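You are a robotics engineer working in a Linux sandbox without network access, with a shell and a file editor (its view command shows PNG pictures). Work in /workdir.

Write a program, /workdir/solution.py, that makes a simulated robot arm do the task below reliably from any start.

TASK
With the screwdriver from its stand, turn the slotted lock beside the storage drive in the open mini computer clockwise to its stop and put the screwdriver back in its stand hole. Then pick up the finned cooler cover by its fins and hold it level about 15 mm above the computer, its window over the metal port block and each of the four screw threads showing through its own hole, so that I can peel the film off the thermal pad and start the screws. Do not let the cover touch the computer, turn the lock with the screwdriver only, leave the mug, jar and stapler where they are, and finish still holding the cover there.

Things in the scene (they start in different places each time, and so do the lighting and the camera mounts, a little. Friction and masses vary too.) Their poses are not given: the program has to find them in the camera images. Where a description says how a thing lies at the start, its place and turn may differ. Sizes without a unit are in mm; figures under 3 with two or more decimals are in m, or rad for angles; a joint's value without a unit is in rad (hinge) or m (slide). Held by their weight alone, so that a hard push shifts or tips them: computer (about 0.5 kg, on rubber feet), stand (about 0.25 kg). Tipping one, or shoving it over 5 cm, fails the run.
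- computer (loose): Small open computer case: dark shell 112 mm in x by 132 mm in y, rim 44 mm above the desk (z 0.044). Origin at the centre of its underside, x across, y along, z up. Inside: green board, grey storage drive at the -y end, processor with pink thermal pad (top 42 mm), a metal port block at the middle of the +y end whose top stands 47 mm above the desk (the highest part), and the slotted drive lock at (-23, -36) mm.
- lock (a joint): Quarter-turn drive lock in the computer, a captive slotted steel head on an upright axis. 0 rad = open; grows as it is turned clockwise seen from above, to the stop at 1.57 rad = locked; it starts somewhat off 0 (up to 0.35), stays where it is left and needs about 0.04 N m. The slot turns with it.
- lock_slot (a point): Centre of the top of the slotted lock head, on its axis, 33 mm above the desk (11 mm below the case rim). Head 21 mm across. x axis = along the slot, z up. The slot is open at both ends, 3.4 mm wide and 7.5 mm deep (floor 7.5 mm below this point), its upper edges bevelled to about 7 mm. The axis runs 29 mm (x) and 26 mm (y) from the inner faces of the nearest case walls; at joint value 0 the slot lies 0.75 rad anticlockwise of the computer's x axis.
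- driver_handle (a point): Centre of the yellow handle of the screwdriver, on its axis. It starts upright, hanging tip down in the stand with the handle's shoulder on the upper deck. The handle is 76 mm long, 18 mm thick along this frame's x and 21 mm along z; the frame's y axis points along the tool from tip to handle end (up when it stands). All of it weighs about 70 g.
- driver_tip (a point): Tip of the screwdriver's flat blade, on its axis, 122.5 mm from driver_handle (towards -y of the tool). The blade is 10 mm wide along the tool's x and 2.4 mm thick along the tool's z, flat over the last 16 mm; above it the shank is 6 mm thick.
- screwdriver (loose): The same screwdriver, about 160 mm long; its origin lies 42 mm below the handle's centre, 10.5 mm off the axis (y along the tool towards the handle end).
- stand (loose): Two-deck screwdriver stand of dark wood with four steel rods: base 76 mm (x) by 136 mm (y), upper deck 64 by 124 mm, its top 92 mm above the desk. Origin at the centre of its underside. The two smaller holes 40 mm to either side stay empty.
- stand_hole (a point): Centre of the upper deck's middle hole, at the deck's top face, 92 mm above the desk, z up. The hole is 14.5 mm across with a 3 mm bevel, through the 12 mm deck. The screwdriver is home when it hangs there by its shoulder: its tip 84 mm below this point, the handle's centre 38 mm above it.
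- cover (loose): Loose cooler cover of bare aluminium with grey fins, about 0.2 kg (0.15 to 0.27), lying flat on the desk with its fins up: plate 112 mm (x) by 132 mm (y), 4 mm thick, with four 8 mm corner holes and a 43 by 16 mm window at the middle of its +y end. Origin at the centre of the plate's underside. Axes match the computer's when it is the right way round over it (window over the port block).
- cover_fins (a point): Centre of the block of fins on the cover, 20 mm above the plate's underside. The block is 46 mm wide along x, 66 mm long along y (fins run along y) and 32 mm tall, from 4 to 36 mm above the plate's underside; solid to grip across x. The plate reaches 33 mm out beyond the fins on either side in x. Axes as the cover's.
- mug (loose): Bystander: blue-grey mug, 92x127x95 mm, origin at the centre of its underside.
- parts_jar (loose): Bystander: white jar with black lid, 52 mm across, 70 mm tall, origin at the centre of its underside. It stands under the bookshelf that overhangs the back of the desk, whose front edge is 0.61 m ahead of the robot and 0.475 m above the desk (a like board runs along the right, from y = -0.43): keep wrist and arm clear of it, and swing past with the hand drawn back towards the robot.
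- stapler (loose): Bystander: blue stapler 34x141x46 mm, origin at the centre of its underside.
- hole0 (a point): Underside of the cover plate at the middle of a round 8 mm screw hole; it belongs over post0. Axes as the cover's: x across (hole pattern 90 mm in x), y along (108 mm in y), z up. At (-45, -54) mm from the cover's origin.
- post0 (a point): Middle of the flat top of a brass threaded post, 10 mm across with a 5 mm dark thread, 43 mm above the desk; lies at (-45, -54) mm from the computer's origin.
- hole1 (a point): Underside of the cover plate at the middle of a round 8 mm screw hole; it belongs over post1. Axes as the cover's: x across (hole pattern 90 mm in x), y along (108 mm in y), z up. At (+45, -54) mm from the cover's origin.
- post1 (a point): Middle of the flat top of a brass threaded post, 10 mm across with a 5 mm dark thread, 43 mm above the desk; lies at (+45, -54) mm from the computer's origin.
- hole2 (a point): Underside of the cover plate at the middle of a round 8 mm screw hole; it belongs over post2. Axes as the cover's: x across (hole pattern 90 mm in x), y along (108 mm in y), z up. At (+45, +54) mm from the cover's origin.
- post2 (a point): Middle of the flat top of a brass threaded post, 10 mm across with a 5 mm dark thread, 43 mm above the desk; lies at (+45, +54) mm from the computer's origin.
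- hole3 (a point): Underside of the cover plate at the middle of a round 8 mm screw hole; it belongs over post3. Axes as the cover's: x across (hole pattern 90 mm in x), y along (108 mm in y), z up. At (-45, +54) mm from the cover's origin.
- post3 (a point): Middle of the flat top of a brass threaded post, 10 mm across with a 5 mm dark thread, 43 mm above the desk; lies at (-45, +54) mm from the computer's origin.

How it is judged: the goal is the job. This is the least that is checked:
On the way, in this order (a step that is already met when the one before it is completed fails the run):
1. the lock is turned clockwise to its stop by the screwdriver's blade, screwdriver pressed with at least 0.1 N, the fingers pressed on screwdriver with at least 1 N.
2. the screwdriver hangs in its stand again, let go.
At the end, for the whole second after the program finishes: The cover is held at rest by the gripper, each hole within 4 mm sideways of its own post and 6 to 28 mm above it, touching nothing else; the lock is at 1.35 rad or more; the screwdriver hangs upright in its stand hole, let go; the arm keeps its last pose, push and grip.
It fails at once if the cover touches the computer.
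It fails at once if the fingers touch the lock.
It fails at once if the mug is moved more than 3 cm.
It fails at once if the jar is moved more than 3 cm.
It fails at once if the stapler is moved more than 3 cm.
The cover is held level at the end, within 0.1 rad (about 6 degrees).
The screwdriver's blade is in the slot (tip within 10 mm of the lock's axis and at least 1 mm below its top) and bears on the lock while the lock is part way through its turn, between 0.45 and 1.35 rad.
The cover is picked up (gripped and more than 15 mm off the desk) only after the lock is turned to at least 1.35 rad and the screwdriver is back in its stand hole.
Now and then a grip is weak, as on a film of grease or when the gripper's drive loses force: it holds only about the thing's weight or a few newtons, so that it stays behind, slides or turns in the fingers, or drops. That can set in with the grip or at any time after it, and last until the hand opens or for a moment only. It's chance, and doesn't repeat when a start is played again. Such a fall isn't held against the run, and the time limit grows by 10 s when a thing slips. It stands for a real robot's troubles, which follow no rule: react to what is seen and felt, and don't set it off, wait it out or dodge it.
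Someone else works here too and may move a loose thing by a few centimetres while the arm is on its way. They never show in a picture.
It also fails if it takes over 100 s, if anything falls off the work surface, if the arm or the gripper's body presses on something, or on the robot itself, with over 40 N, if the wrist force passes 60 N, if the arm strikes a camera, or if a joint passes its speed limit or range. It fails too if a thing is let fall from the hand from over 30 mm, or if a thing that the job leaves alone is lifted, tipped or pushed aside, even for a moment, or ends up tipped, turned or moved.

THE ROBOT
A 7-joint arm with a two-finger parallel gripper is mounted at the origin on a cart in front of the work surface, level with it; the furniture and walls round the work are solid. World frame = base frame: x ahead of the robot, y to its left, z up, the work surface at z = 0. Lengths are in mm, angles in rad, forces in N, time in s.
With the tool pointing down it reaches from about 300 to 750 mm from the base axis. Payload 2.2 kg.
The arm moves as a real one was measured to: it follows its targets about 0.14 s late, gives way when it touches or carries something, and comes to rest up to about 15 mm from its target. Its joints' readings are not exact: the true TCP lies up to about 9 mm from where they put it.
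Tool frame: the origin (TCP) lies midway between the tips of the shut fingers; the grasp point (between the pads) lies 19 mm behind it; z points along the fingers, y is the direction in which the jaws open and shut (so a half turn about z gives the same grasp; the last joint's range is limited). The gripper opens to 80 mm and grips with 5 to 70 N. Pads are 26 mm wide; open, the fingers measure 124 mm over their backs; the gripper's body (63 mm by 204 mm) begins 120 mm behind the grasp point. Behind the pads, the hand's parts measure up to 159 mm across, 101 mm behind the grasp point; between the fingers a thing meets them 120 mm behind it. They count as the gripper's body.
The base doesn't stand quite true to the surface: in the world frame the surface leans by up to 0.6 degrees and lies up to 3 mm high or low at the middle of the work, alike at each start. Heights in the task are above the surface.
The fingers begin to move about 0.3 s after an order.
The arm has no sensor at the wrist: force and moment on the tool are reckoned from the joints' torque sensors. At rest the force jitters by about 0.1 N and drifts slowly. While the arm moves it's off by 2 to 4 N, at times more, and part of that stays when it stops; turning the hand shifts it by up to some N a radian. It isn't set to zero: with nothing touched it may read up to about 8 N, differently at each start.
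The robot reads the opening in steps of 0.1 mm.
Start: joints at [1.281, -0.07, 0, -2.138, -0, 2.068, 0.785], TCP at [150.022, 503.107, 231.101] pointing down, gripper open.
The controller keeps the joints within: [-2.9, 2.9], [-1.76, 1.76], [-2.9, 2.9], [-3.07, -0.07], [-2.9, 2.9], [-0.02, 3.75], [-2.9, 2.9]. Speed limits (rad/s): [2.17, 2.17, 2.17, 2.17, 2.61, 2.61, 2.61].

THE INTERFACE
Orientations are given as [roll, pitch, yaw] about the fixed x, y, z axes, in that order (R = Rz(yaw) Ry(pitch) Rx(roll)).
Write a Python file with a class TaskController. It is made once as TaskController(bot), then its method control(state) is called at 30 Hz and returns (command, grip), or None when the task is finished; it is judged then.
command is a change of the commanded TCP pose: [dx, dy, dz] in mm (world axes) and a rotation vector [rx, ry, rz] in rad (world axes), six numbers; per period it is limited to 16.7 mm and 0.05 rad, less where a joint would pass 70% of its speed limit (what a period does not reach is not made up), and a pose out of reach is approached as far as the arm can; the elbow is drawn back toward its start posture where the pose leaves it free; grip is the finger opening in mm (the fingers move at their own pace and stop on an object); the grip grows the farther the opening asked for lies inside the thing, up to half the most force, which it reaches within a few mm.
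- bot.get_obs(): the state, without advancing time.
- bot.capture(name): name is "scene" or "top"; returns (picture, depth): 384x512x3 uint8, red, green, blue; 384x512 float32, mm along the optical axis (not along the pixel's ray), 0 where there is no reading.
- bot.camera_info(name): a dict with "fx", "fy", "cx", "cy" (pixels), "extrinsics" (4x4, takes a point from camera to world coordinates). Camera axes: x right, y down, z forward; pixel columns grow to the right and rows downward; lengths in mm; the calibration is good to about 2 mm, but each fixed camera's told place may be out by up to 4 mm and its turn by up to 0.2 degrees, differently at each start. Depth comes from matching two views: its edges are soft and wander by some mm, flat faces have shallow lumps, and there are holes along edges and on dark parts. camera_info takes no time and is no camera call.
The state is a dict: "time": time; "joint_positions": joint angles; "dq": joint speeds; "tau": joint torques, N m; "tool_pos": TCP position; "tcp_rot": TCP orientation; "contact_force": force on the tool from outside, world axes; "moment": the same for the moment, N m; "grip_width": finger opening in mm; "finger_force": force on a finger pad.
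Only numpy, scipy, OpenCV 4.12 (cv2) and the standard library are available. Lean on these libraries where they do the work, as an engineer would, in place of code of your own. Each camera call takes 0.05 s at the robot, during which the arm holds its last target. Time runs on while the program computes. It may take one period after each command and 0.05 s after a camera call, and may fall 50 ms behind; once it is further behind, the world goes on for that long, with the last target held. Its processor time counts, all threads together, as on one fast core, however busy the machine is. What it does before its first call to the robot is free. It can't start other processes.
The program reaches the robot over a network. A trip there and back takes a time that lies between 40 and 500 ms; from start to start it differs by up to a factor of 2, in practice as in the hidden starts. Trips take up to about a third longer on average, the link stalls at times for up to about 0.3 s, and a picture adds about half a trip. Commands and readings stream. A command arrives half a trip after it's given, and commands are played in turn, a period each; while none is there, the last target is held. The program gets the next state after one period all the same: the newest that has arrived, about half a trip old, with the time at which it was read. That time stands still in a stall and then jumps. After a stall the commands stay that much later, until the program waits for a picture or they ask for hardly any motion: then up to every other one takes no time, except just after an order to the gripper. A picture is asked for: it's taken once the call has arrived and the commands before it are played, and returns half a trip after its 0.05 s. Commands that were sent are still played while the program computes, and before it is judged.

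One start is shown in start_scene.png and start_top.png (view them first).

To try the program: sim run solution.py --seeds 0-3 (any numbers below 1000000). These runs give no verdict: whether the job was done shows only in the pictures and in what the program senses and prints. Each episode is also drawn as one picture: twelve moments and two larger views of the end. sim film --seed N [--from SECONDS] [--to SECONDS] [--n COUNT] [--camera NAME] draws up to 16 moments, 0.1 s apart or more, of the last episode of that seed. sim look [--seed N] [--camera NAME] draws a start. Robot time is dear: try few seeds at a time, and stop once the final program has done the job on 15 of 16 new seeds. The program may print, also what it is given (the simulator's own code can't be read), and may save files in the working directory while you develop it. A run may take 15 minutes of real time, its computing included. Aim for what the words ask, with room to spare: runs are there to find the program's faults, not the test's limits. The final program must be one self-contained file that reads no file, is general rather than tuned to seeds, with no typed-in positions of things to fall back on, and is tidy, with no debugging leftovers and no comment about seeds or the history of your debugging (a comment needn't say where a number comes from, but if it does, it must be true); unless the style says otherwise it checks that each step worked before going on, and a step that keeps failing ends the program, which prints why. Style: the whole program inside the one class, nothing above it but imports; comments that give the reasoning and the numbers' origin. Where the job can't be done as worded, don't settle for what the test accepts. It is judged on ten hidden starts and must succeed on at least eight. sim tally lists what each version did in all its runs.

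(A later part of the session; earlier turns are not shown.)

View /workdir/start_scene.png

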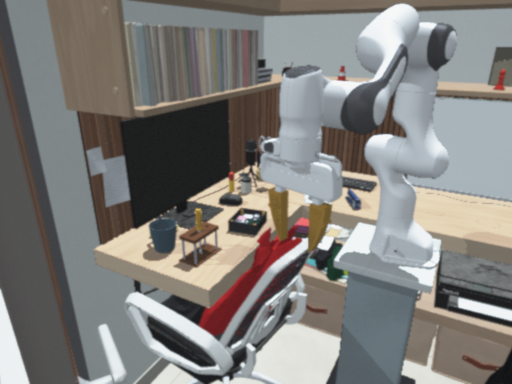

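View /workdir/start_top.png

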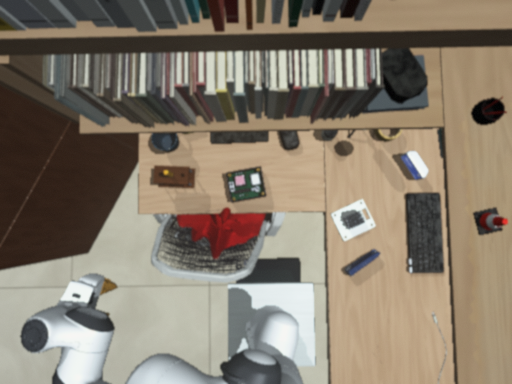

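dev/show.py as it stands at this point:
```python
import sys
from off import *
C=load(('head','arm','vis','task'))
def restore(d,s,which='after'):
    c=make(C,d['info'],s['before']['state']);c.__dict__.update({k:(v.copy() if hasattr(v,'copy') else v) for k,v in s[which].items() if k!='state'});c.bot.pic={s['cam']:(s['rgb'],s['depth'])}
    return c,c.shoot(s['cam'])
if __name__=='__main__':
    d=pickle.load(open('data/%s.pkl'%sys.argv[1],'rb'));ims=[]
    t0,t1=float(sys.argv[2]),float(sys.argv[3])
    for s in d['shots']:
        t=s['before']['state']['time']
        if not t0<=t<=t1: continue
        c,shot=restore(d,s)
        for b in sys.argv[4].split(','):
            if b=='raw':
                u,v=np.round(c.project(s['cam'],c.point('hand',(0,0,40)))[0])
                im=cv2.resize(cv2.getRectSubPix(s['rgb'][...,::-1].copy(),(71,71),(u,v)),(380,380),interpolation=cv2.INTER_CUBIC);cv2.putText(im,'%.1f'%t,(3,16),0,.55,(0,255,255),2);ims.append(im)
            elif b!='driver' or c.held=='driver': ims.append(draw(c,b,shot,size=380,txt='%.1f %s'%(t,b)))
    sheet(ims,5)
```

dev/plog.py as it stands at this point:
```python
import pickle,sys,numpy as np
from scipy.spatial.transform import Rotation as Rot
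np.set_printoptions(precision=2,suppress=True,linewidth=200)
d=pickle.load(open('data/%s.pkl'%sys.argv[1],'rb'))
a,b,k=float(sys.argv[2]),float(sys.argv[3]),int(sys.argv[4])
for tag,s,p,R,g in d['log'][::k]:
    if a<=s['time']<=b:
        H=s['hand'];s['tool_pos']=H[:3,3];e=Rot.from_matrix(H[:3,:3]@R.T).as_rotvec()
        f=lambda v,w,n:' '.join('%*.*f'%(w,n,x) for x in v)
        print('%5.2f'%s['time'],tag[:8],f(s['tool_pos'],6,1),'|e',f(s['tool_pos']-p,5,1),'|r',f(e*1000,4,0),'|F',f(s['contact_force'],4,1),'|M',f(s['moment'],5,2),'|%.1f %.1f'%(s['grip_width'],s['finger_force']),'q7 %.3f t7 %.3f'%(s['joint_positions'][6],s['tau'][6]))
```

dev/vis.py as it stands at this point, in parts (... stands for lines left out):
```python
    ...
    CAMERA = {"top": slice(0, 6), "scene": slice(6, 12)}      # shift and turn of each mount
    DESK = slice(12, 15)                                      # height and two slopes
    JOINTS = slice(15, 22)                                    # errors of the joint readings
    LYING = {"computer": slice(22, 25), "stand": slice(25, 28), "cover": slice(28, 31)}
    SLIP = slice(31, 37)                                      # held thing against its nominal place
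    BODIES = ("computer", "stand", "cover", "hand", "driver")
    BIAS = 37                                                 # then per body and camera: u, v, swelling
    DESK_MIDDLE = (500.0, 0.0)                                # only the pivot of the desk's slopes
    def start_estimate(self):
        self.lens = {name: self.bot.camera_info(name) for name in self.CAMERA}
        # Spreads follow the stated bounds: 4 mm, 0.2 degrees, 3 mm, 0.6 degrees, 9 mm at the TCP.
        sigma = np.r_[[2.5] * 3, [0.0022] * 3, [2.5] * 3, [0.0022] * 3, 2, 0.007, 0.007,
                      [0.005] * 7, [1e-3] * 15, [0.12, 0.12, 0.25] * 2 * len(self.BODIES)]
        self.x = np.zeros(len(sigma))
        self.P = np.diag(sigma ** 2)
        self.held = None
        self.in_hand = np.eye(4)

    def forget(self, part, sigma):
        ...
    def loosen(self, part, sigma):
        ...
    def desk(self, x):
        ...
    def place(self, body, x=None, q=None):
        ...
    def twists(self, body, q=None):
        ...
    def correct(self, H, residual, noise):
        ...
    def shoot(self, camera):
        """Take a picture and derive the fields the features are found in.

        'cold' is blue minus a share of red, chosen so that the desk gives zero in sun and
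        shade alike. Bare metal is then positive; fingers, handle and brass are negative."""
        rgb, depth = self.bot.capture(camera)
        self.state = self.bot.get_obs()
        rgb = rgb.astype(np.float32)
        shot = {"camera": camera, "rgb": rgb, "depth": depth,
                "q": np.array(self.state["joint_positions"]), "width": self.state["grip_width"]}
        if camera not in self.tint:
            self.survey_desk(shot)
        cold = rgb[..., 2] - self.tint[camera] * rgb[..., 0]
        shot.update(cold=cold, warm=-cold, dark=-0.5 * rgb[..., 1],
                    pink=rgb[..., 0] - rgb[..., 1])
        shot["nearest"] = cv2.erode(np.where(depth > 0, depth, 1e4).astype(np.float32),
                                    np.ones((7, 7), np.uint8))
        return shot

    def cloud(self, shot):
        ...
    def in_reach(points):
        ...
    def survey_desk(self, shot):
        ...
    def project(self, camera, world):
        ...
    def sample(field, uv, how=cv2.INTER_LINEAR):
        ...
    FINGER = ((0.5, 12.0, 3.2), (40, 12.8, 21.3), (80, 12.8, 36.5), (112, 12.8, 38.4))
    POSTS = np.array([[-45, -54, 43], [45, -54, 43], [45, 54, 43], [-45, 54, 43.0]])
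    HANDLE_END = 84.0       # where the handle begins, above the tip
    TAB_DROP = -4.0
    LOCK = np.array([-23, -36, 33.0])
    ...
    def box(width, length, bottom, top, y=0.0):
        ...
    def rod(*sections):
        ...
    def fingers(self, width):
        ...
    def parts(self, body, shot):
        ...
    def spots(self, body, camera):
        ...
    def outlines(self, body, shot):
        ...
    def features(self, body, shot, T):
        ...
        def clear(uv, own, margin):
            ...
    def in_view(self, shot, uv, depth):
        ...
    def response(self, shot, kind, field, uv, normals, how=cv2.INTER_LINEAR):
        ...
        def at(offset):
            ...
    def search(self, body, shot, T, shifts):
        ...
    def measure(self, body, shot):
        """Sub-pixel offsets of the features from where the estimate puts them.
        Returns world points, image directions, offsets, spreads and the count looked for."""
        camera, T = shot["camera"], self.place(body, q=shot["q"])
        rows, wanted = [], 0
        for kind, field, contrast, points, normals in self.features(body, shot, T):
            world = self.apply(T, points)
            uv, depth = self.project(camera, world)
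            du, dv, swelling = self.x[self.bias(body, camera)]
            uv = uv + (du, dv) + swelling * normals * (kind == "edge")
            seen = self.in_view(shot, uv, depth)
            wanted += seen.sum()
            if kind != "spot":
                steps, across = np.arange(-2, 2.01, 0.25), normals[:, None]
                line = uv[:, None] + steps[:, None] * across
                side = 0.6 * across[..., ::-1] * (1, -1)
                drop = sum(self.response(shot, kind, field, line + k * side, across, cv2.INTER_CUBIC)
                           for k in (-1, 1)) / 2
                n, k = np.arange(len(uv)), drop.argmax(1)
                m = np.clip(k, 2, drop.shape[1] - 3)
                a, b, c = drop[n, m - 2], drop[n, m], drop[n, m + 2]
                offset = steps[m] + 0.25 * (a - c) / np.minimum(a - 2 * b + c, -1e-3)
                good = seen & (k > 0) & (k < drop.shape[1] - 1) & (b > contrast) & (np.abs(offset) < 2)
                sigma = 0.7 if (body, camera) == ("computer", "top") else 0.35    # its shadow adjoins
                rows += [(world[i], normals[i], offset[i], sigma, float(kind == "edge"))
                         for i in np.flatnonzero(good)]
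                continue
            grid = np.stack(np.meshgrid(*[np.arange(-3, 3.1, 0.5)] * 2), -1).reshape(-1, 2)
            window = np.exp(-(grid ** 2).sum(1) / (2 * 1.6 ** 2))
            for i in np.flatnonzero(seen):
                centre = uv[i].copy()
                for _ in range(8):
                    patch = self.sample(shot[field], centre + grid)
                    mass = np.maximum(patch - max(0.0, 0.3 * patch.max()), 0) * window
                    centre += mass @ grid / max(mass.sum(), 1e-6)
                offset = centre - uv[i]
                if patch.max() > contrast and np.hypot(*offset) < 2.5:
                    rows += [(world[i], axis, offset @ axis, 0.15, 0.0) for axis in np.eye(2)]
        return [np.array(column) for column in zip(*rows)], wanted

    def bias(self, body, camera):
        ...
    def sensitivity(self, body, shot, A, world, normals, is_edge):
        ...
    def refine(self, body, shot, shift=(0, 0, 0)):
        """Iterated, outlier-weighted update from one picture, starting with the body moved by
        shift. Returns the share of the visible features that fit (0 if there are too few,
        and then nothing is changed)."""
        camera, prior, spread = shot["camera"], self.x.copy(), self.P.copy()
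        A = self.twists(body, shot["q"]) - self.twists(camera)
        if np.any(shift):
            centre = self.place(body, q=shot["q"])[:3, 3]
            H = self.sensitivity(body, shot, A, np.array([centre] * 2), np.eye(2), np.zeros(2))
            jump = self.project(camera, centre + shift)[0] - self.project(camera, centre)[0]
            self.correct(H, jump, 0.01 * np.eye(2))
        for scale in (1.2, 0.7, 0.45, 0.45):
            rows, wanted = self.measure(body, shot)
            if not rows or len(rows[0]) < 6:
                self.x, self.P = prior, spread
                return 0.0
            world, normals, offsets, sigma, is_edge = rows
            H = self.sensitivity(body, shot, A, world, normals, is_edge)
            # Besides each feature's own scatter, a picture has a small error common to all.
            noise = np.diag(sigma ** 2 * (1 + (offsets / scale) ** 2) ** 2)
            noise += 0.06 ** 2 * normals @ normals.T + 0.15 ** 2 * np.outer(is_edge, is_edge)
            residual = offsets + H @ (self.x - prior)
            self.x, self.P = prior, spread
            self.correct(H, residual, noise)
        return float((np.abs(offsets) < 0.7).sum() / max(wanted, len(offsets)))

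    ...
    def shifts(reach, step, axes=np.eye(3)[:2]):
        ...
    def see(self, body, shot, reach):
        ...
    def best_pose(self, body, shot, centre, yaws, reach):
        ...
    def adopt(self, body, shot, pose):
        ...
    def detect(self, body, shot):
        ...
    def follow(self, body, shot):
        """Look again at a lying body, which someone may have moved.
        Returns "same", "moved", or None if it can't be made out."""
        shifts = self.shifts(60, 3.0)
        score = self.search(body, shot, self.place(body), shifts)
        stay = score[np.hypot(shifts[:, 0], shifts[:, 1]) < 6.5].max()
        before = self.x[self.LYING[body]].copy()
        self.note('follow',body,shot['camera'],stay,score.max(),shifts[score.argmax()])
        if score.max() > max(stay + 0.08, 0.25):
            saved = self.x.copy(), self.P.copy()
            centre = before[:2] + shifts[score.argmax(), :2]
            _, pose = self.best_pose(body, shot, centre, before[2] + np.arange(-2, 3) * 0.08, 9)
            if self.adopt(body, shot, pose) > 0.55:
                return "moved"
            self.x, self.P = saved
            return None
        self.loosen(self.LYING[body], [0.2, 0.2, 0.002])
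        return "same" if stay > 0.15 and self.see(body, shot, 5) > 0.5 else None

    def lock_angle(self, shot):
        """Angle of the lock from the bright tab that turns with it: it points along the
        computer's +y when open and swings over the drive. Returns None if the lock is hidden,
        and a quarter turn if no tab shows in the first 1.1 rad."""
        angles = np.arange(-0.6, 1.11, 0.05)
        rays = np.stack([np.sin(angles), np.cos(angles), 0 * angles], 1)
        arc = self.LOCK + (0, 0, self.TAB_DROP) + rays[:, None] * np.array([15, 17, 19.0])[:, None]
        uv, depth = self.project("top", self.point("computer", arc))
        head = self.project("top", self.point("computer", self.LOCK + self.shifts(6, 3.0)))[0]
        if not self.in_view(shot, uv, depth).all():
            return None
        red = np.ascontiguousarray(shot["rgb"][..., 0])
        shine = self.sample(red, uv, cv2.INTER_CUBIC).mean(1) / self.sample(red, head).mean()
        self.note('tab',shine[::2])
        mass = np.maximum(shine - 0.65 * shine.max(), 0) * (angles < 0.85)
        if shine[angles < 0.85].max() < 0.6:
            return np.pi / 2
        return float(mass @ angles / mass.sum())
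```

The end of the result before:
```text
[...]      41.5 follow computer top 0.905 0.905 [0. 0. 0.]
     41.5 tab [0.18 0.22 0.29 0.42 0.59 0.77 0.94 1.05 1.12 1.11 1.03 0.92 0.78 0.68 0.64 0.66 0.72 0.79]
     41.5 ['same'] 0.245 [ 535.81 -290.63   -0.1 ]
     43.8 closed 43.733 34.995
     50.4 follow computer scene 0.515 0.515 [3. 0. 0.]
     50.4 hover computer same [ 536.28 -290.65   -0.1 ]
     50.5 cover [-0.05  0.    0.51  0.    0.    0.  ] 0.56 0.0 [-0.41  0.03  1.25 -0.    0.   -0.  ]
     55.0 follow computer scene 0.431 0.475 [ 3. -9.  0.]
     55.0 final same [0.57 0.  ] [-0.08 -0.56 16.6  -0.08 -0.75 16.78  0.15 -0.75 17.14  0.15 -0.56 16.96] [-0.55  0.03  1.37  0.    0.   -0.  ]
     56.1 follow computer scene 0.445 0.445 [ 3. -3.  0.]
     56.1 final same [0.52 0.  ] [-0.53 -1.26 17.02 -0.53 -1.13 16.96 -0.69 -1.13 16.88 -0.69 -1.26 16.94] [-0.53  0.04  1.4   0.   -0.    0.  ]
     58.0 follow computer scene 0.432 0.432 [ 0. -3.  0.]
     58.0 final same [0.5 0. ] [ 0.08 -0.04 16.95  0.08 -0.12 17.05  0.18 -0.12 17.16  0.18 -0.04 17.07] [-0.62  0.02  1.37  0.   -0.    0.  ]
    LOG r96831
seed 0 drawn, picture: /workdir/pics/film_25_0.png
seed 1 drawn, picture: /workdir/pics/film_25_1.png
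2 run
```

```bash
cd /workdir; cat > dev/s2.py <<'E'
from show import *
d=pickle.load(open('data/%s.pkl'%sys.argv[1],'rb'));ims=[]
for a in sys.argv[2:]:
    t,cam,bs=a.split(':');s=min([s for s in d['shots'] if s['cam'][0]==cam],key=lambda s:abs(s['before']['state']['time']-float(t)))
    c,shot=restore(d,s)
    if s['before']['held']!=c.held: c,shot=restore(d,s,'before')
    for b in bs.split(','): ims.append(draw(c,b,shot,size=460,txt='%.1f %s'%(c.state['time'],b)))
sheet(ims,4)
E
python3 dev/s2.py r96831 0.3:t:computer 3.4:s:computer,hand,stand 5.4:s:stand,hand 11.7:s:computer,hand,driver 32.3:s:stand,driver 50.4:s:computer,cover 58:s:computer,cover 58:t:cover
```

View /workdir/pics/a.png

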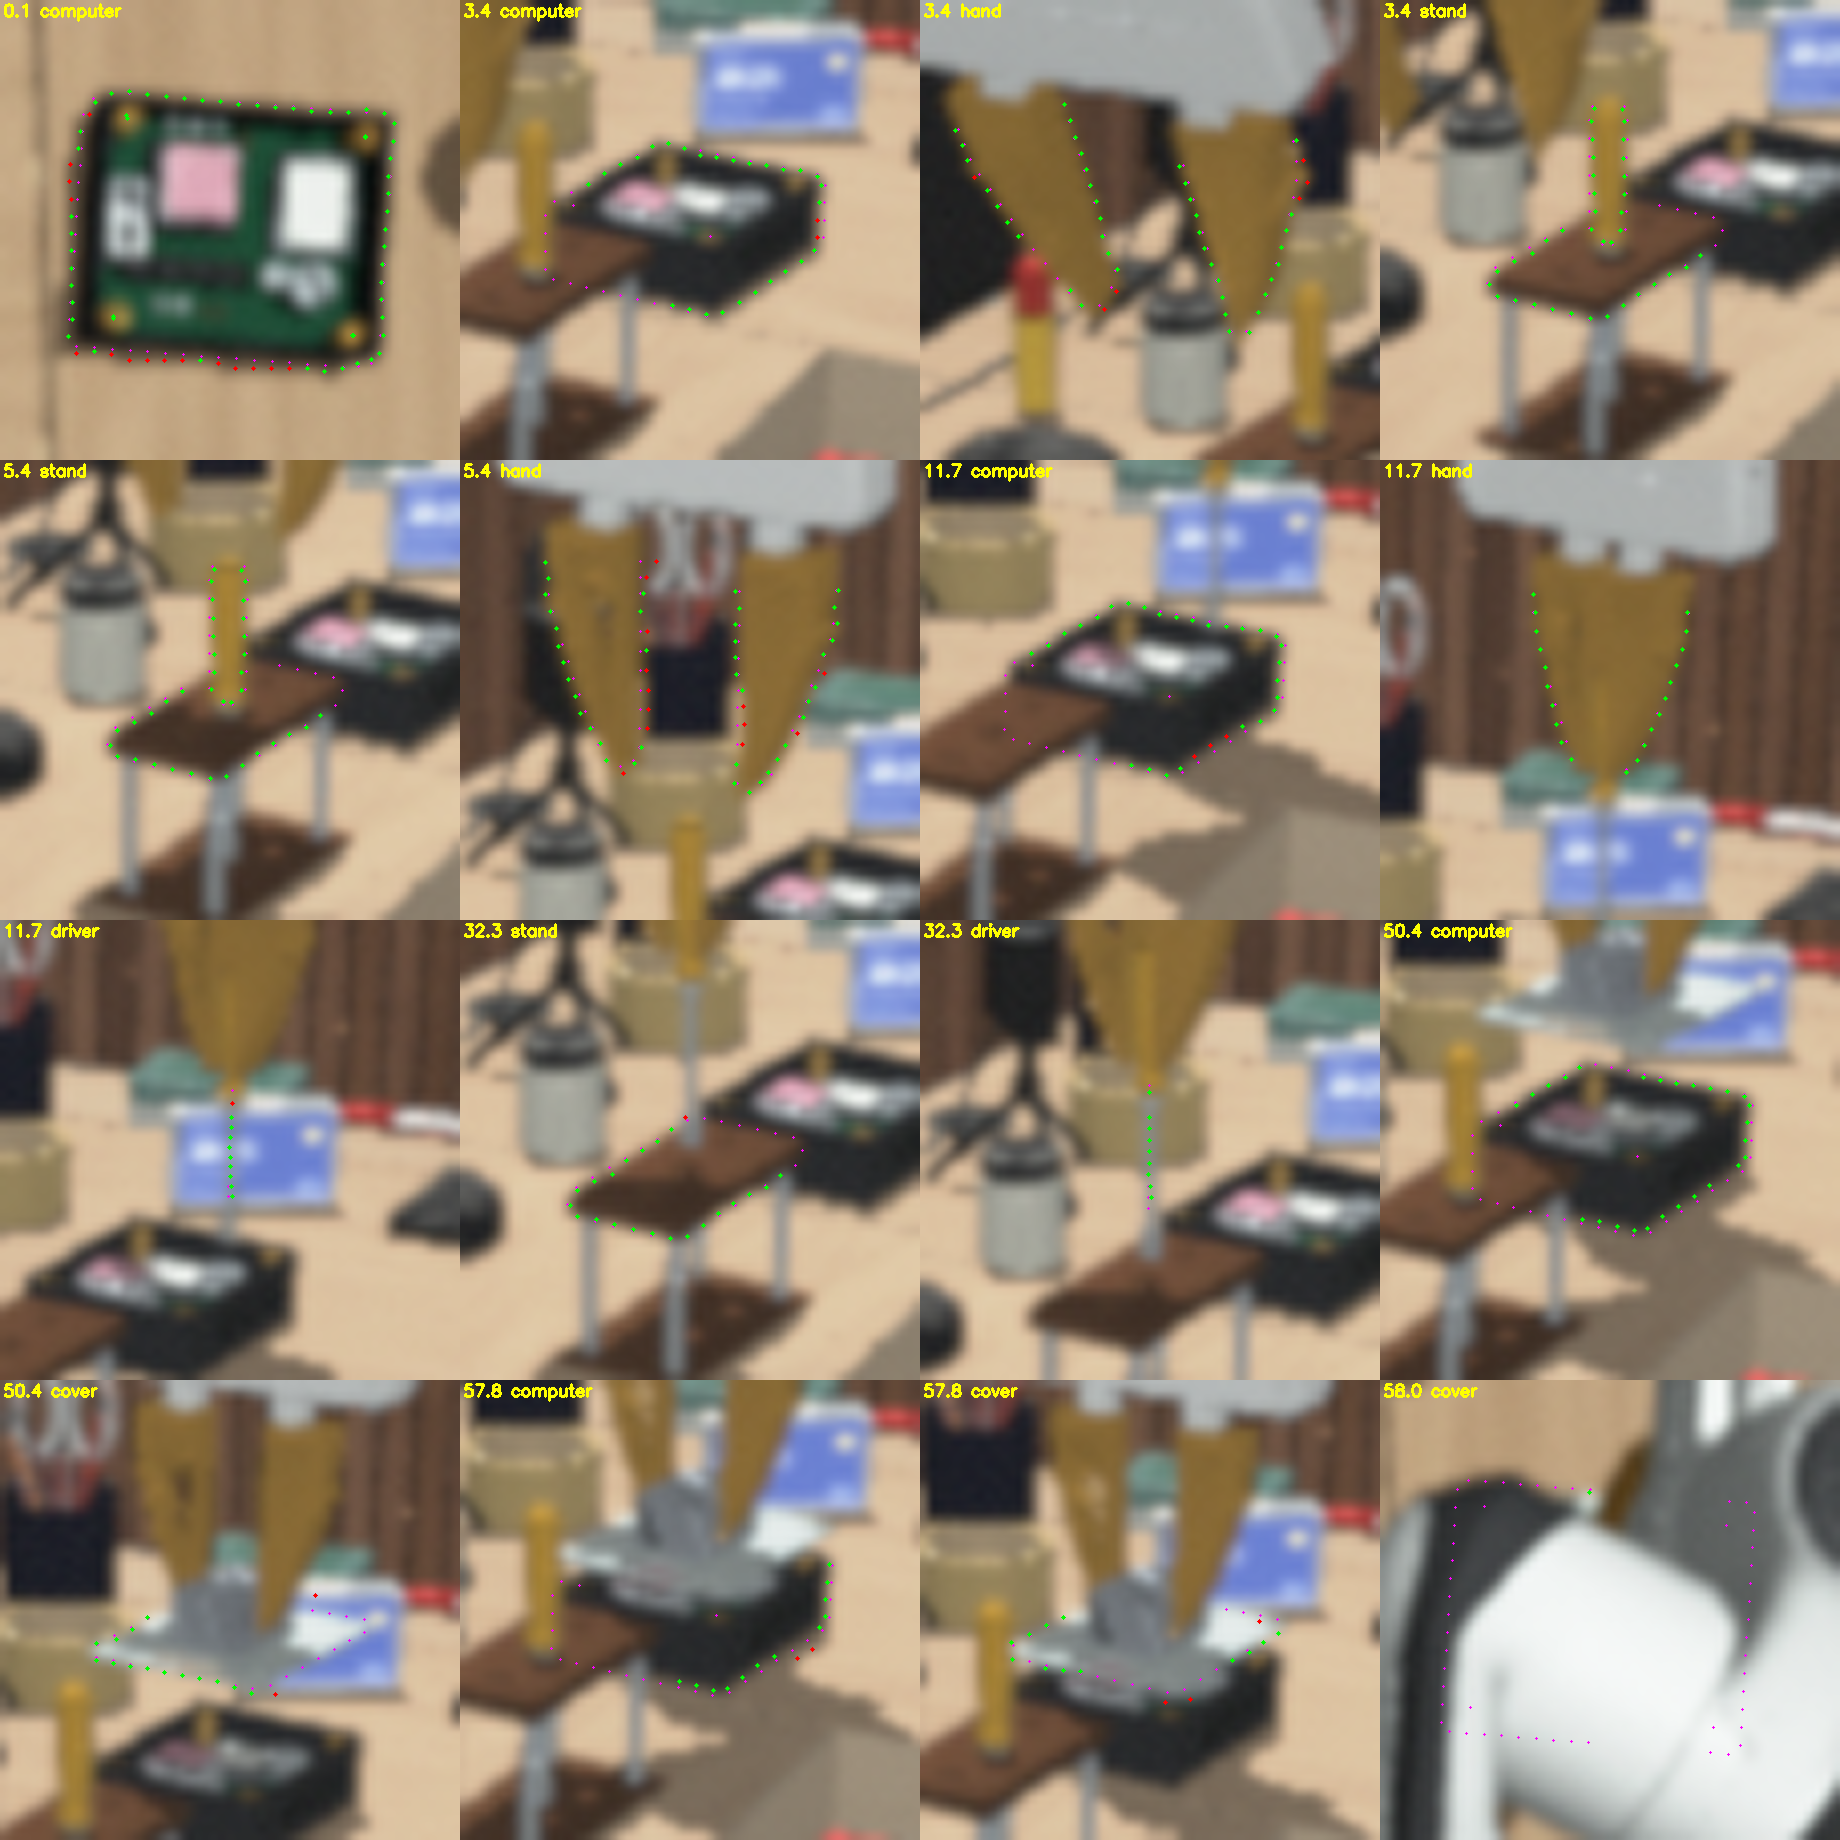

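```bash
cd /workdir; python3 dev/plog.py r96831 7.5 10 3|cut -c1-140; python3 dev/plog.py r96831 12.4 14 3 |cut -c1-140; python3 dev/plog.py r96831 33.8 36 3|cut -c1-140
cat > dev/t3.py <<'E'
from show import *
import sys
for g in (1,1.5,2.2):
    out={}
    for n in('r96831','r31063','r47895','r66492'):
        d=pickle.load(open('data/%s.pkl'%n,'rb'))
        for s in d['shots']:
            c,shot=restore(d,s)
            if s['before']['held']!=c.held: continue
            c.x[37:]=0
            L=(shot['rgb']/150)**g*150/g;k=c.tint[s['cam']]**g;cold=L[...,2]-k*L[...,0]
            sh=dict(shot,cold=cold*2,warm=-cold*2,dark=-L[...,1])
            for b in('hand','computer','cover','stand'):
                rows,w=c.measure(b,sh)
                if not rows or (rows[4]>0).sum()<25: continue
                _,nrm,off,sig,e=[r[rows[4]>0] for r in rows];X=np.c_[nrm,np.ones(len(off))];wt=np.ones(len(off))
                for i in range(4):
                    co=np.linalg.solve(X.T@(wt[:,None]*X)+np.diag([1,1,.01]),X.T@(wt*off));r=off-X@co;wt=1/(1+(r/.5)**2)**2
                out.setdefault((b,s['cam']),[]).append(np.r_[co[2],np.abs(r).mean(),len(off)/w])
    print(g)
    for k,v in sorted(out.items()): v=np.array(v);print('  ',k,len(v),'swell %.2f sd %.2f  mad %.3f frac %.2f'%(v[:,0].mean(),v[:,0].std(),v[:,1].mean(),v[:,2].mean()))
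E
python3 dev/t3.py
```

```text
 7.52 free  505.1  -30.6  106.2 |e  -0.3   0.4   0.1 |r    1   -0    1 |F  0.9 -0.6  0.2 |M -0.01 -0.03 -0.09 |41.0 0.0 q7 -0.782 t7 0.290
 7.62 free  505.1  -30.6  106.3 |e  -0.3   0.3   0.1 |r    1   -0    1 |F  1.2 -0.6 -0.0 |M -0.05 -0.02 -0.10 |30.2 0.0 q7 -0.782 t7 0.243
 7.73 free  505.1  -30.7  106.3 |e  -0.2   0.3   0.2 |r    1   -0    2 |F  1.8 -0.7  0.5 |M -0.01 -0.11 -0.15 |19.4 0.0 q7 -0.782 t7 0.240
 7.83 free  505.2  -30.7  106.4 |e  -0.2   0.3   0.2 |r    1   -0    2 |F  1.6 -0.7  0.8 |M  0.02 -0.08 -0.15 |16.2 35.0 q7 -0.782 t7 0.228
 7.90 free  505.2  -30.7  106.4 |e  -0.2   0.3  -3.5 |r    1   -0    2 |F  1.5 -0.8  0.9 |M  0.02 -0.05 -0.15 |16.2 35.0 q7 -0.782 t7 0.220
 8.03 free  505.2  -30.7  106.4 |e  -0.1   0.2 -13.0 |r    1   -0    2 |F  1.4 -0.9  0.8 |M  0.03 -0.02 -0.16 |16.2 35.0 q7 -0.781 t7 0.238
 8.12 free  505.6  -30.7  106.8 |e   0.4   0.1 -25.6 |r    1   -1    2 |F  1.0 -0.8  0.3 |M  0.05 -0.04 -0.12 |16.2 35.0 q7 -0.781 t7 0.262
 8.22 free  506.4  -30.8  110.0 |e   1.3   0.0 -37.0 |r    0    1    2 |F  1.4  0.8 -2.6 |M -0.10 -0.00 -0.09 |16.2 35.0 q7 -0.780 t7 0.347
 8.33 free  507.1  -30.8  118.8 |e   2.1  -0.1 -42.8 |r   -0    3    2 |F  2.6 -1.0 -2.3 |M -0.12 -0.04 -0.23 |16.2 35.0 q7 -0.777 t7 0.161
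 8.42 free  507.6  -30.8  129.4 |e   2.6  -0.1 -45.7 |r   -0    4    2 |F  0.8  0.3 -3.2 |M -0.17  0.03 -0.05 |16.2 35.0 q7 -0.774 t7 0.378
 8.53 free  507.9  -30.7  147.6 |e   3.0  -0.1 -38.8 |r    0    3    2 |F -0.3 -0.4 -2.1 |M -0.14  0.03  0.03 |16.2 35.0 q7 -0.771 t7 0.410
 8.60 free  507.8  -30.6  158.6 |e   3.0  -0.1 -36.7 |r    0    2    2 |F  0.7  0.8 -1.1 |M -0.04 -0.01 -0.04 |16.2 35.0 q7 -0.769 t7 0.340
 8.73 free  507.1  -30.6  178.7 |e   2.4  -0.0 -22.5 |r    1   -1    1 |F  2.1 -0.1 -1.7 |M -0.13 -0.01 -0.16 |16.2 35.0 q7 -0.766 t7 0.241
 8.83 free  506.5  -30.6  190.8 |e   1.8  -0.0 -14.0 |r    1   -3    1 |F -0.2 -1.3 -0.7 |M -0.11  0.03 -0.04 |16.2 35.0 q7 -0.765 t7 0.422
 8.92 free  506.1  -30.5  198.3 |e   1.4  -0.0  -7.8 |r    1   -5    1 |F -0.3 -0.6 -1.1 |M -0.12  0.05 -0.01 |16.2 35.0 q7 -0.764 t7 0.371
 9.03 free  505.8  -30.5  205.1 |e   1.1  -0.0  -1.2 |r    1   -5    1 |F  1.3 -0.7 -1.9 |M -0.18  0.04 -0.12 |16.2 35.0 q7 -0.764 t7 0.161
 9.13 free  505.7  -30.6  207.9 |e   0.9   9.3   1.5 |r    1   -6    8 |F  1.2 -2.3 -0.5 |M -0.09 -0.01 -0.16 |16.2 35.0 q7 -0.764 t7 -0.182
 9.22 free  505.6  -30.6  208.5 |e   0.5  33.4   2.2 |r    2   -5   26 |F  1.6 -1.3 -0.2 |M -0.03 -0.03 -0.17 |16.2 35.0 q7 -0.764 t7 -0.085
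 9.33 free  504.9  -32.5  208.3 |e  -0.5  65.2   2.0 |r    1   -3   49 |F  1.0  1.7 -0.6 |M  0.18 -0.00 -0.06 |17.8 6.6 q7 -0.765 t7 -0.524
 9.41 free  504.4  -39.7  208.0 |e  -1.4  96.7   1.6 |r   -1   -2   75 |F  1.0  2.2 -2.5 |M  0.12  0.07 -0.08 |16.3 35.1 q7 -0.772 t7 -0.536
 9.53 free  503.6  -65.3  207.5 |e  -2.7 111.0   1.2 |r   -3   -1   87 |F  0.3  3.1 -1.7 |M  0.20  0.03  0.02 |16.2 35.0 q7 -0.801 t7 -0.438
 9.62 free  503.0  -99.8  207.8 |e  -3.7 114.4   1.4 |r   -3   -2   89 |F  1.7 -0.1 -0.5 |M  0.11 -0.04 -0.15 |16.2 35.0 q7 -0.841 t7 -0.624
 9.73 free  501.7 -144.0  208.4 |e  -5.4 103.9   2.0 |r   -1   -5   80 |F  0.5 -0.4 -0.3 |M -0.01 -0.02 -0.05 |16.2 35.0 q7 -0.895 t7 -0.492
 9.82 free  500.3 -182.0  209.0 |e  -7.1  93.8   2.6 |r    1   -7   71 |F  1.8 -1.5 -1.8 |M -0.22  0.03 -0.17 |16.2 35.0 q7 -0.942 t7 -0.579
 9.93 free  498.9 -223.3  209.3 |e  -8.7  73.7   2.9 |r    2   -8   55 |F -0.0 -2.3 -1.5 |M -0.25  0.09 -0.06 |16.2 35.0 q7 -0.991 t7 -0.409
12.45 free  507.8 -322.4  140.8 |e  -1.1   1.0   3.7 |r    2    3    1 |F -0.8 -1.5  0.4 |M  0.01 -0.00 -0.02 |16.2 35.0 q7 -1.090 t7 0.403
12.55 free  508.0 -322.5  138.0 |e  -0.9   0.9   1.1 |r    2    3    1 |F -0.7 -1.0  5.5 |M  0.16  0.23 -0.07 |16.2 35.0 q7 -1.090 t7 0.288
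12.64 press  508.2 -322.8  137.9 |e  -0.6   0.6   1.5 |r    1    2    1 |F -1.5  0.6  6.0 |M  0.34  0.36  0.03 |16.2 35.0 q7 -1.089 t7 0.410
12.75 press  508.2 -322.9  137.8 |e  -0.6   0.6   3.2 |r    1    2    1 |F -2.1  0.6  7.1 |M  0.41  0.43  0.05 |16.2 35.0 q7 -1.088 t7 0.412
12.85 press  508.3 -322.9  137.8 |e  -0.6   0.5   5.5 |r    1    2    1 |F -1.9  0.8  7.6 |M  0.42  0.49  0.05 |16.2 35.0 q7 -1.088 t7 0.394
12.94 press  508.4 -323.0  137.7 |e  -0.5   0.5   7.8 |r    1    2    1 |F -2.0  0.9  7.9 |M  0.45  0.59  0.04 |16.3 35.0 q7 -1.087 t7 0.428
13.04 press  508.5 -323.0  137.7 |e  -0.5   0.4   9.5 |r    1    1    1 |F -2.1  0.4  8.7 |M  0.50  0.65 -0.01 |16.3 35.0 q7 -1.086 t7 0.389
13.14 press  508.5 -323.1  137.7 |e  -0.4   0.3  10.4 |r    1    1    1 |F -2.4  0.3  9.0 |M  0.51  0.74  0.01 |16.3 35.0 q7 -1.085 t7 0.449
13.23 press  508.6 -323.2  137.7 |e  -0.3   0.3  10.8 |r    1    1    1 |F -2.9  0.5  9.5 |M  0.54  0.80  0.04 |16.3 35.0 q7 -1.085 t7 0.428
13.35 press  508.7 -323.2  137.6 |e  -0.3   0.2  10.8 |r    1    0    1 |F -2.5  0.7 10.3 |M  0.61  0.84  0.00 |16.3 35.0 q7 -1.084 t7 0.330
13.43 press  508.7 -323.3  137.6 |e  -0.2   0.1  10.7 |r    1    0    0 |F -2.6  0.7 10.8 |M  0.63  0.87 -0.00 |16.3 35.0 q7 -1.084 t7 0.374
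13.54 press  508.7 -323.3  137.6 |e  -0.2   0.1  10.7 |r    1    0    0 |F -2.4  0.9 11.3 |M  0.67  0.90 -0.01 |16.3 35.0 q7 -1.083 t7 0.384
13.64 press  508.7 -323.4  137.5 |e  -0.2   0.1  10.7 |r    1    0    0 |F -2.6  0.8 11.4 |M  0.66  0.93 -0.02 |16.3 35.0 q7 -1.082 t7 0.422
13.75 press  508.8 -323.4  137.5 |e  -0.1   0.1  10.6 |r    1    0   -3 |F -2.6  1.2 11.7 |M  0.68  0.97  0.00 |16.3 35.0 q7 -1.081 t7 0.373
13.84 press  508.8 -323.4  137.5 |e  -0.1   0.0  10.2 |r    1   -0  -42 |F -2.5  1.2 11.6 |M  0.68  1.00 -0.01 |16.3 35.0 q7 -1.080 t7 0.389
13.95 press  508.8 -323.4  137.5 |e  -0.0  -0.0   9.6 |r    1   -0 -114 |F -2.6  1.2 10.2 |M  0.67  0.95  0.01 |16.3 35.0 q7 -1.080 t7 -0.21
33.88 free  504.3  -30.7  145.5 |e  -1.5   0.2  22.0 |r   -1    1    1 |F  1.1 -1.2 -1.1 |M -0.08 -0.01 -0.13 |16.2 35.0 q7 -0.781 t7 0.241
33.98 free  504.1  -30.6  135.3 |e  -1.6   0.4  17.0 |r   -0    2    1 |F  3.1 -2.0 -1.4 |M -0.12 -0.05 -0.29 |16.2 35.0 q7 -0.779 t7 0.118
34.08 free  504.1  -30.5  126.9 |e  -1.6   0.4  11.9 |r   -0    3    1 |F  1.5  0.4 -0.4 |M  0.03 -0.05 -0.11 |16.2 35.0 q7 -0.778 t7 0.315
34.18 free  504.1  -30.5  120.3 |e  -1.6   0.4   7.2 |r   -0    3    1 |F  0.6 -0.3 -0.8 |M -0.02 -0.02 -0.05 |16.2 35.0 q7 -0.777 t7 0.347
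34.28 free  504.2  -30.5  115.4 |e  -1.6   0.4   3.1 |r   -0    4    1 |F  1.3 -1.0 -0.4 |M -0.02 -0.05 -0.14 |16.2 35.0 q7 -0.776 t7 0.252
34.38 free  504.3  -30.5  112.5 |e  -1.5   0.4   0.3 |r    0    4    1 |F  0.2 -1.1 -0.2 |M -0.00 -0.03 -0.05 |16.2 35.0 q7 -0.776 t7 0.349
34.48 press  504.5  -30.5  110.7 |e  -1.3   0.5  -0.0 |r    0    4    1 |F  0.6 -1.9 -0.2 |M -0.02 -0.04 -0.09 |16.2 35.0 q7 -0.775 t7 0.253
34.58 press  504.8  -30.5  110.3 |e  -1.1   0.5   2.4 |r    0    3    1 |F  0.3 -0.9  0.7 |M  0.06 -0.06 -0.05 |16.2 35.0 q7 -0.775 t7 0.346
34.65 press  504.9  -30.5  110.3 |e  -0.9   0.4   5.0 |r    0    3    0 |F  0.6 -0.9  0.7 |M  0.04 -0.06 -0.06 |16.2 35.0 q7 -0.774 t7 0.349
34.78 press  505.5  -30.6  110.0 |e  -0.4   0.4   6.4 |r   -0    0    1 |F  0.2 -1.2  1.4 |M -0.08  0.13 -0.09 |16.2 35.0 q7 -0.774 t7 0.320
34.88 press  506.1  -30.6  110.0 |e   0.3   0.3   6.8 |r   -1   -3    1 |F  0.5 -0.3  2.9 |M -0.05  0.22 -0.12 |16.2 35.0 q7 -0.774 t7 0.324
34.97 press  506.6  -30.7  109.9 |e   0.8   0.3   6.7 |r   -1   -5    1 |F  0.2 -1.1  4.4 |M -0.04  0.25 -0.13 |16.2 35.0 q7 -0.774 t7 0.216
35.08 press  506.9  -30.7  109.9 |e   1.0   0.3   6.7 |r   -1   -6    1 |F -0.0 -0.7  4.6 |M  0.02  0.24 -0.10 |16.2 35.0 q7 -0.774 t7 -0.16
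35.18 press  506.9  -30.7  109.9 |e   1.0   0.3   6.7 |r   -1   -6    1 |F -0.1 -0.6  5.0 |M  0.03  0.24 -0.08 |16.2 35.0 q7 -0.774 t7 -0.41
35.28 press  506.9  -30.7  109.9 |e   1.0   0.3   6.7 |r   -1   -6    1 |F -0.1 -0.6  5.0 |M  0.03  0.24 -0.08 |16.2 35.0 q7 -0.774 t7 -0.28
35.38 press  506.9  -30.7  109.9 |e   1.0   0.3   6.7 |r   -1   -6    1 |F -0.2 -0.6  4.9 |M  0.02  0.23 -0.08 |16.7 23.4 q7 -0.774 t7 -0.31
35.48 press  506.4  -30.6  108.9 |e   0.6   0.3   5.7 |r   -1   -4    0 |F  0.4 -0.1  1.0 |M  0.03 -0.01 -0.04 |23.8 0.0 q7 -0.774 t7 -0.341
35.58 press  505.2  -30.6  106.1 |e  -0.7   0.4   2.9 |r   -0    2    0 |F  0.8 -1.1 -1.2 |M -0.15  0.03 -0.10 |32.7 0.0 q7 -0.774 t7 -0.398
35.68 press  503.9  -30.6  103.3 |e  -1.9   0.4   0.1 |r    0    7   -0 |F  1.7  0.1 -0.4 |M -0.05 -0.04 -0.13 |43.4 0.0 q7 -0.774 t7 -0.445
35.78 free  503.5  -30.6  102.2 |e  -2.4   0.4  -4.2 |r    1    9   -0 |F  0.2 -0.4  1.0 |M  0.06 -0.01 -0.04 |53.4 0.0 q7 -0.774 t7 -0.317
35.87 free  504.3  -30.6  102.2 |e  -1.4   0.5 -17.7 |r    1    7   -1 |F  0.7  0.6  0.5 |M  0.02 -0.06 -0.02 |58.8 0.0 q7 -0.774 t7 -0.344
35.98 free  504.8  -30.5  102.2 |e  -0.8   0.6 -36.2 |r    2    5   -0 |F  0.4 -0.6  0.6 |M  0.03 -0.01 -0.07 |59.9 0.0 q7 -0.774 t7 -0.392
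1
   ('computer', 'scene') 27 swell -0.32 sd 0.09  mad 0.135 frac 0.95
   ('computer', 'top') 13 swell 0.04 sd 0.16  mad 0.287 frac 0.91
   ('cover', 'scene') 27 swell 0.17 sd 0.07  mad 0.087 frac 0.89
   ('cover', 'top') 11 swell 0.43 sd 0.13  mad 0.084 frac 0.97
   ('hand', 'scene') 35 swell 0.04 sd 0.23  mad 0.253 frac 0.90
   ('hand', 'top') 4 swell -0.44 sd 0.32  mad 0.282 frac 0.94
   ('stand', 'scene') 45 swell -0.28 sd 0.07  mad 0.145 frac 0.98
   ('stand', 'top') 17 swell -0.39 sd 0.24  mad 0.225 frac 0.88
1.5
   ('computer', 'scene') 26 swell -0.16 sd 0.10  mad 0.132 frac 0.96
   ('computer', 'top') 13 swell 0.19 sd 0.21  mad 0.257 frac 0.89
   ('cover', 'scene') 27 swell 0.12 sd 0.07  mad 0.091 frac 0.89
   ('cover', 'top') 11 swell 0.34 sd 0.14  mad 0.090 frac 0.99
   ('hand', 'scene') 34 swell 0.05 sd 0.12  mad 0.212 frac 0.89
   ('hand', 'top') 4 swell 0.02 sd 0.29  mad 0.262 frac 0.87
   ('stand', 'scene') 45 swell -0.17 sd 0.06  mad 0.152 frac 0.98
   ('stand', 'top') 16 swell 0.06 sd 0.21  mad 0.271 frac 0.80
2.2
   ('computer', 'scene') 26 swell 0.03 sd 0.11  mad 0.131 frac 0.95
   ('computer', 'top') 13 swell 0.39 sd 0.26  mad 0.226 frac 0.86
   ('cover', 'scene') 27 swell 0.04 sd 0.08  mad 0.107 frac 0.89
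   ('cover', 'top') 11 swell 0.22 sd 0.15  mad 0.101 frac 1.00
   ('hand', 'scene') 34 swell 0.08 sd 0.13  mad 0.255 frac 0.88
   ('hand', 'top') 3 swell 0.07 sd 0.39  mad 0.357 frac 0.85
   ('stand', 'scene') 45 swell -0.03 sd 0.07  mad 0.177 frac 0.98
   ('stand', 'top') 15 swell 0.68 sd 0.11  mad 0.232 frac 0.69
```

```bash
cd /workdir; python3 - <<'E'
def rep(a,b):
    global s
    assert a in s,a
    s=s.replace(a,b)
s=open('dev/vis.py').read()
rep('''        cold = rgb[..., 2] - self.tint[camera] * rgb[..., 0]
        shot.update(cold=cold, warm=-cold, dark=-0.5 * rgb[..., 1],
                    pink=rgb[..., 0] - rgb[..., 1])
''','''        # The lens blurs light, not pixel values, so edges lie true only in squared values.
        for suffix, image, power in (("", rgb, 1), ("_light", rgb * rgb / 150, 2)):
            red, green, blue = cv2.split(image)
            cold = blue - self.tint[camera] ** power * red
            fields = {"cold": cold, "warm": -cold, "dark": -0.5 * green, "pink": red - green, "rgb": image}
            shot.update({name + suffix: field for name, field in fields.items()})
''')
a=s.index("                drop = sum(");b=s.index("                sigma = 0.7 if")
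s=s[:a]+'''                plain, light = (sum(self.response(shot, kind, name, line + k * side, across, cv2.INTER_CUBIC)
                                    for k in (-1, 1)) / 2 for name in (field, field + "_light"))
                near = np.abs(steps - steps[plain.argmax(1), None]) < 0.8
                n, k = np.arange(len(uv)), np.where(near, light, -np.inf).argmax(1)
                m = np.clip(k, 2, len(steps) - 3)
                a, b, c = light[n, m - 2], light[n, m], light[n, m + 2]
                offset = steps[m] + 0.25 * (a - c) / np.minimum(a - 2 * b + c, -1e-3)
                good = seen & (plain.max(1) > contrast) & (np.abs(offset) < 1.9) & (np.abs(offset - steps[k]) < 0.6)
'''+s[b:]
rep("[0.12, 0.12, 0.25] * 2","[0.12, 0.12, 0.15] * 2")
rep("+ 0.15 ** 2 * np.outer","+ 0.1 ** 2 * np.outer")
rep("        self.note('tab',shine[::2])\n","")
rep("        self.note('follow',body,shot['camera'],stay,score.max(),shifts[score.argmax()])\n","        if score.max()>stay+.03 or stay<.4: self.note('follow',body,shot['camera'],stay,score.max(),shifts[score.argmax()])\n")
open('dev/vis.py','w').write(s)
E
sed -i "s/for g in (1,1.5,2.2)/for g in (1,)/; s/sh=dict(shot,.*/sh=shot/" dev/t3.py; python3 dev/t3.py; python3 dev/t2.py | sed -n '1,6p;$p'
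cat > dev/t4.py <<'E'
from show import *
for n in('r96831','r31063','r47895','r66492'):
    d=pickle.load(open('data/%s.pkl'%n,'rb'))
    for s in d['shots']:
        if s['before']['held']=='driver' and s['cam']=='scene':
            c,shot=restore(d,s,'before')
            if n in('r47895','r66492'): c.in_hand=np.array([[0, 1, 0, 0], [1, 0, 0, 0], [0, 0, -1, 98], [0, 0, 0, 1.0]])
            T=c.place('driver');z=np.arange(-24,110,4.);uv=c.project('scene',c.apply(T,np.outer(z,(0,0,1))))[0]
            r=c.sample(shot['rgb'],uv);print(n,'%.1f'%c.state['time'],((r[:,0]-r[:,2])/r.sum(1)*100).round().astype(int)[18:], c.response(shot,'line','rgb',uv,np.array([1.,0])).round().astype(int)[:14])
print(z[18:],z[:14])
E
python3 dev/t4.py
```

```text
1
   ('computer', 'scene') 26 swell -0.02 sd 0.11  mad 0.131 frac 0.96
   ('computer', 'top') 13 swell 0.34 sd 0.25  mad 0.242 frac 0.89
   ('cover', 'scene') 26 swell 0.06 sd 0.08  mad 0.100 frac 0.90
   ('cover', 'top') 11 swell 0.26 sd 0.14  mad 0.098 frac 0.97
   ('hand', 'scene') 35 swell 0.07 sd 0.10  mad 0.234 frac 0.88
   ('hand', 'top') 3 swell 0.00 sd 0.30  mad 0.295 frac 0.85
   ('stand', 'scene') 45 swell -0.07 sd 0.07  mad 0.166 frac 0.97
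   ('stand', 'top') 15 swell 0.47 sd 0.12  mad 0.320 frac 0.77
r96831 11.7 [ -9 -10 -12 -12 -11  -7  -1   7  16  23  26  25  26  28  29  29] [12 16 13  5 -3 -7 17 37 23 15 17 21 19 20]
r96831 32.3 [ 4  4  4  4  4  4  3  5 15 27 30 30 30 30 30 31] [ 18  19  12   5  20  30  13 -10 -19 -13 -14  -2  30  43]
r31063 11.5 [ 3  3  3  3  3  3  3  3  3 10 20 25 25 24 24 25] [24 10  1  0  3 17 40 49 50 50 40 37 38 39]
r31063 27.6 [-1  0  0 -1 -2 -2 -2  0  2 14 26 28 27 27 26 27] [ 7  2 -5 -4  2 29 69 80 60 36  9  1  8 40]
r47895 10.4 [-2 -2 -2 -2  0  1  1  1  2 13 29 31 30 30 30 30] [ 0 -1  6 11 11 28 62 65 37 26 21 20 23 28]
r47895 11.4 [ 0  0  0  1  1  1  1  2  1  5 19 29 29 27 27 28] [-10   6   1   2   2   4   7  11  45  84 100  99 103 113]
r47895 12.4 [ 1  2  2  2  2  3  3  1  3 16 29 29 27 27 27 28] [ -1   9   2   1   2   1  -8 -21   9  91 120 119 116 124]
r47895 13.4 [ 1  1  2  2  2  3  3  2  2 14 28 30 28 27 27 27] [ -1  10   1   0   3   5  -5 -30   9  58  63  53  58  93]
r47895 14.4 [ 1  1  2  2  2  2  3  2  2 16 29 30 28 28 27 28] [  2   8   2   1   2  -1 -14 -21  11  76 112 118 116 122]
r47895 15.4 [ 1  2  2  2  2  3  4  3  3 15 27 28 27 27 27 27] [  5   8   2   2   0  -3  -6   6  46  91 106 112 115 125]
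r47895 18.9 [-3 -4 -4 -4 -3 -3 -2  1  7 19 28 31 32 32 32 32] [  1   3   7   9  -1  -9 -13 -13  -9 -13 -14  -9  -4   0]
r47895 22.5 [ 3  2  1  1  1  1  1  2  5 13 23 27 28 30 30 31] [  5  10   6 -13 -40 -50  10  64  94  94  74  38   3  -7]
r47895 24.2 [ 2  3  3  3  3  2  2  2  5 13 22 27 28 31 31 32] [  9   8   5   4   6   7   8   4 -31 -58 -37  -3  28  50]
r47895 30.1 [ 3  3  3  2  2  1  1  1  5 13 20 24 26 27 27 27] [  9   6   5   3   5   9  12  10 -25 -53 -12  33  70  84]
r47895 35.5 [-1 -3 -3 -3 -3 -3 -3 -1  1 15 28 30 28 27 27 27] [-13  -3   0   1   0   5   9  13  17  21  28  28  26  24]
r66492 11.2 [ 3  2  1  2  2  3  3  3  3  8 19 27 28 29 29 29] [ 2  0  1  3  0 11 17 18 55 81 82 70 66 66]
r66492 12.6 [ 3  3  2  1  1  1  0  0  2  8 18 25 27 26 26 26] [34 13  2  1  1 13 39 65 58 23 11 22 22 23]
r66492 13.6 [ 4  4  3  2  3  4  2  0  1  9 20 26 26 26 26 26] [44 16  2  3  0  8 26 42 35 11  9 19 19 20]
r66492 14.8 [ 4  4  3  2  3  2  1 -1  1  8 19 26 27 27 26 26] [36 14  1  3  1  5 13 16  6 -8 10 17 20 20]
r66492 16.0 [ 4  4  3  2  3  4  2  0  1  8 18 25 26 26 26 26] [36 14  1  3  0 16 35 44 29  2  9 19 20 18]
r66492 17.1 [ 2  2  3  2  3  4  3  2  3  7 18 25 26 26 26 26] [20 13  0  5  1 16 57 83 74 30 10 22 26 26]
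r66492 20.9 [ 4  4  4  4  4  3  1 -1  2 13 26 30 30 29 29 30] [ 1  1  0  0  3 22 57 81 88 87 78 66 67 73]
r66492 24.5 [ 4  4  4  5  5  5  5  4  6 14 24 28 29 28 28 29] [37 21 15  8  4 24 49 20 -1 58 85 81 77 76]
r66492 26.2 [ 4  5  5  5  5  5  5  4  5 13 25 29 28 28 29 30] [-6  1 15 13 20 29 41 63 68 69 65 25 -7 45]
r66492 32.1 [ 5  5  5  5  4  4  4  3  3 12 24 27 27 26 27 26] [-4  4 12 13 11 14 27 50 65 69 67 56 33 22]
r66492 36.2 [ 3  5  5  5  5  6  5  4  4  7 17 25 26 26 26 26] [-23  -9  -4  -4  -4   8  27  41  49  56  66  70  54  23]
[ 48.  52.  56.  60.  64.  68.  72.  76.  80.  84.  88.  92.  96. 100. 104. 108.] [-24. -20. -16. -12.  -8.  -4.   0.   4.   8.  12.  16.  20.  24.  28.]
Traceback (most recent call last):
  File "/workdir/dev/t2.py", line 7, in <module>
    for b in c.LYING: c.detect(b,top);c.see_carried(b,sc,14)
                                      ^^^^^^^^^^^^^
AttributeError: 'TaskController' object has no attribute 'see_carried'
```

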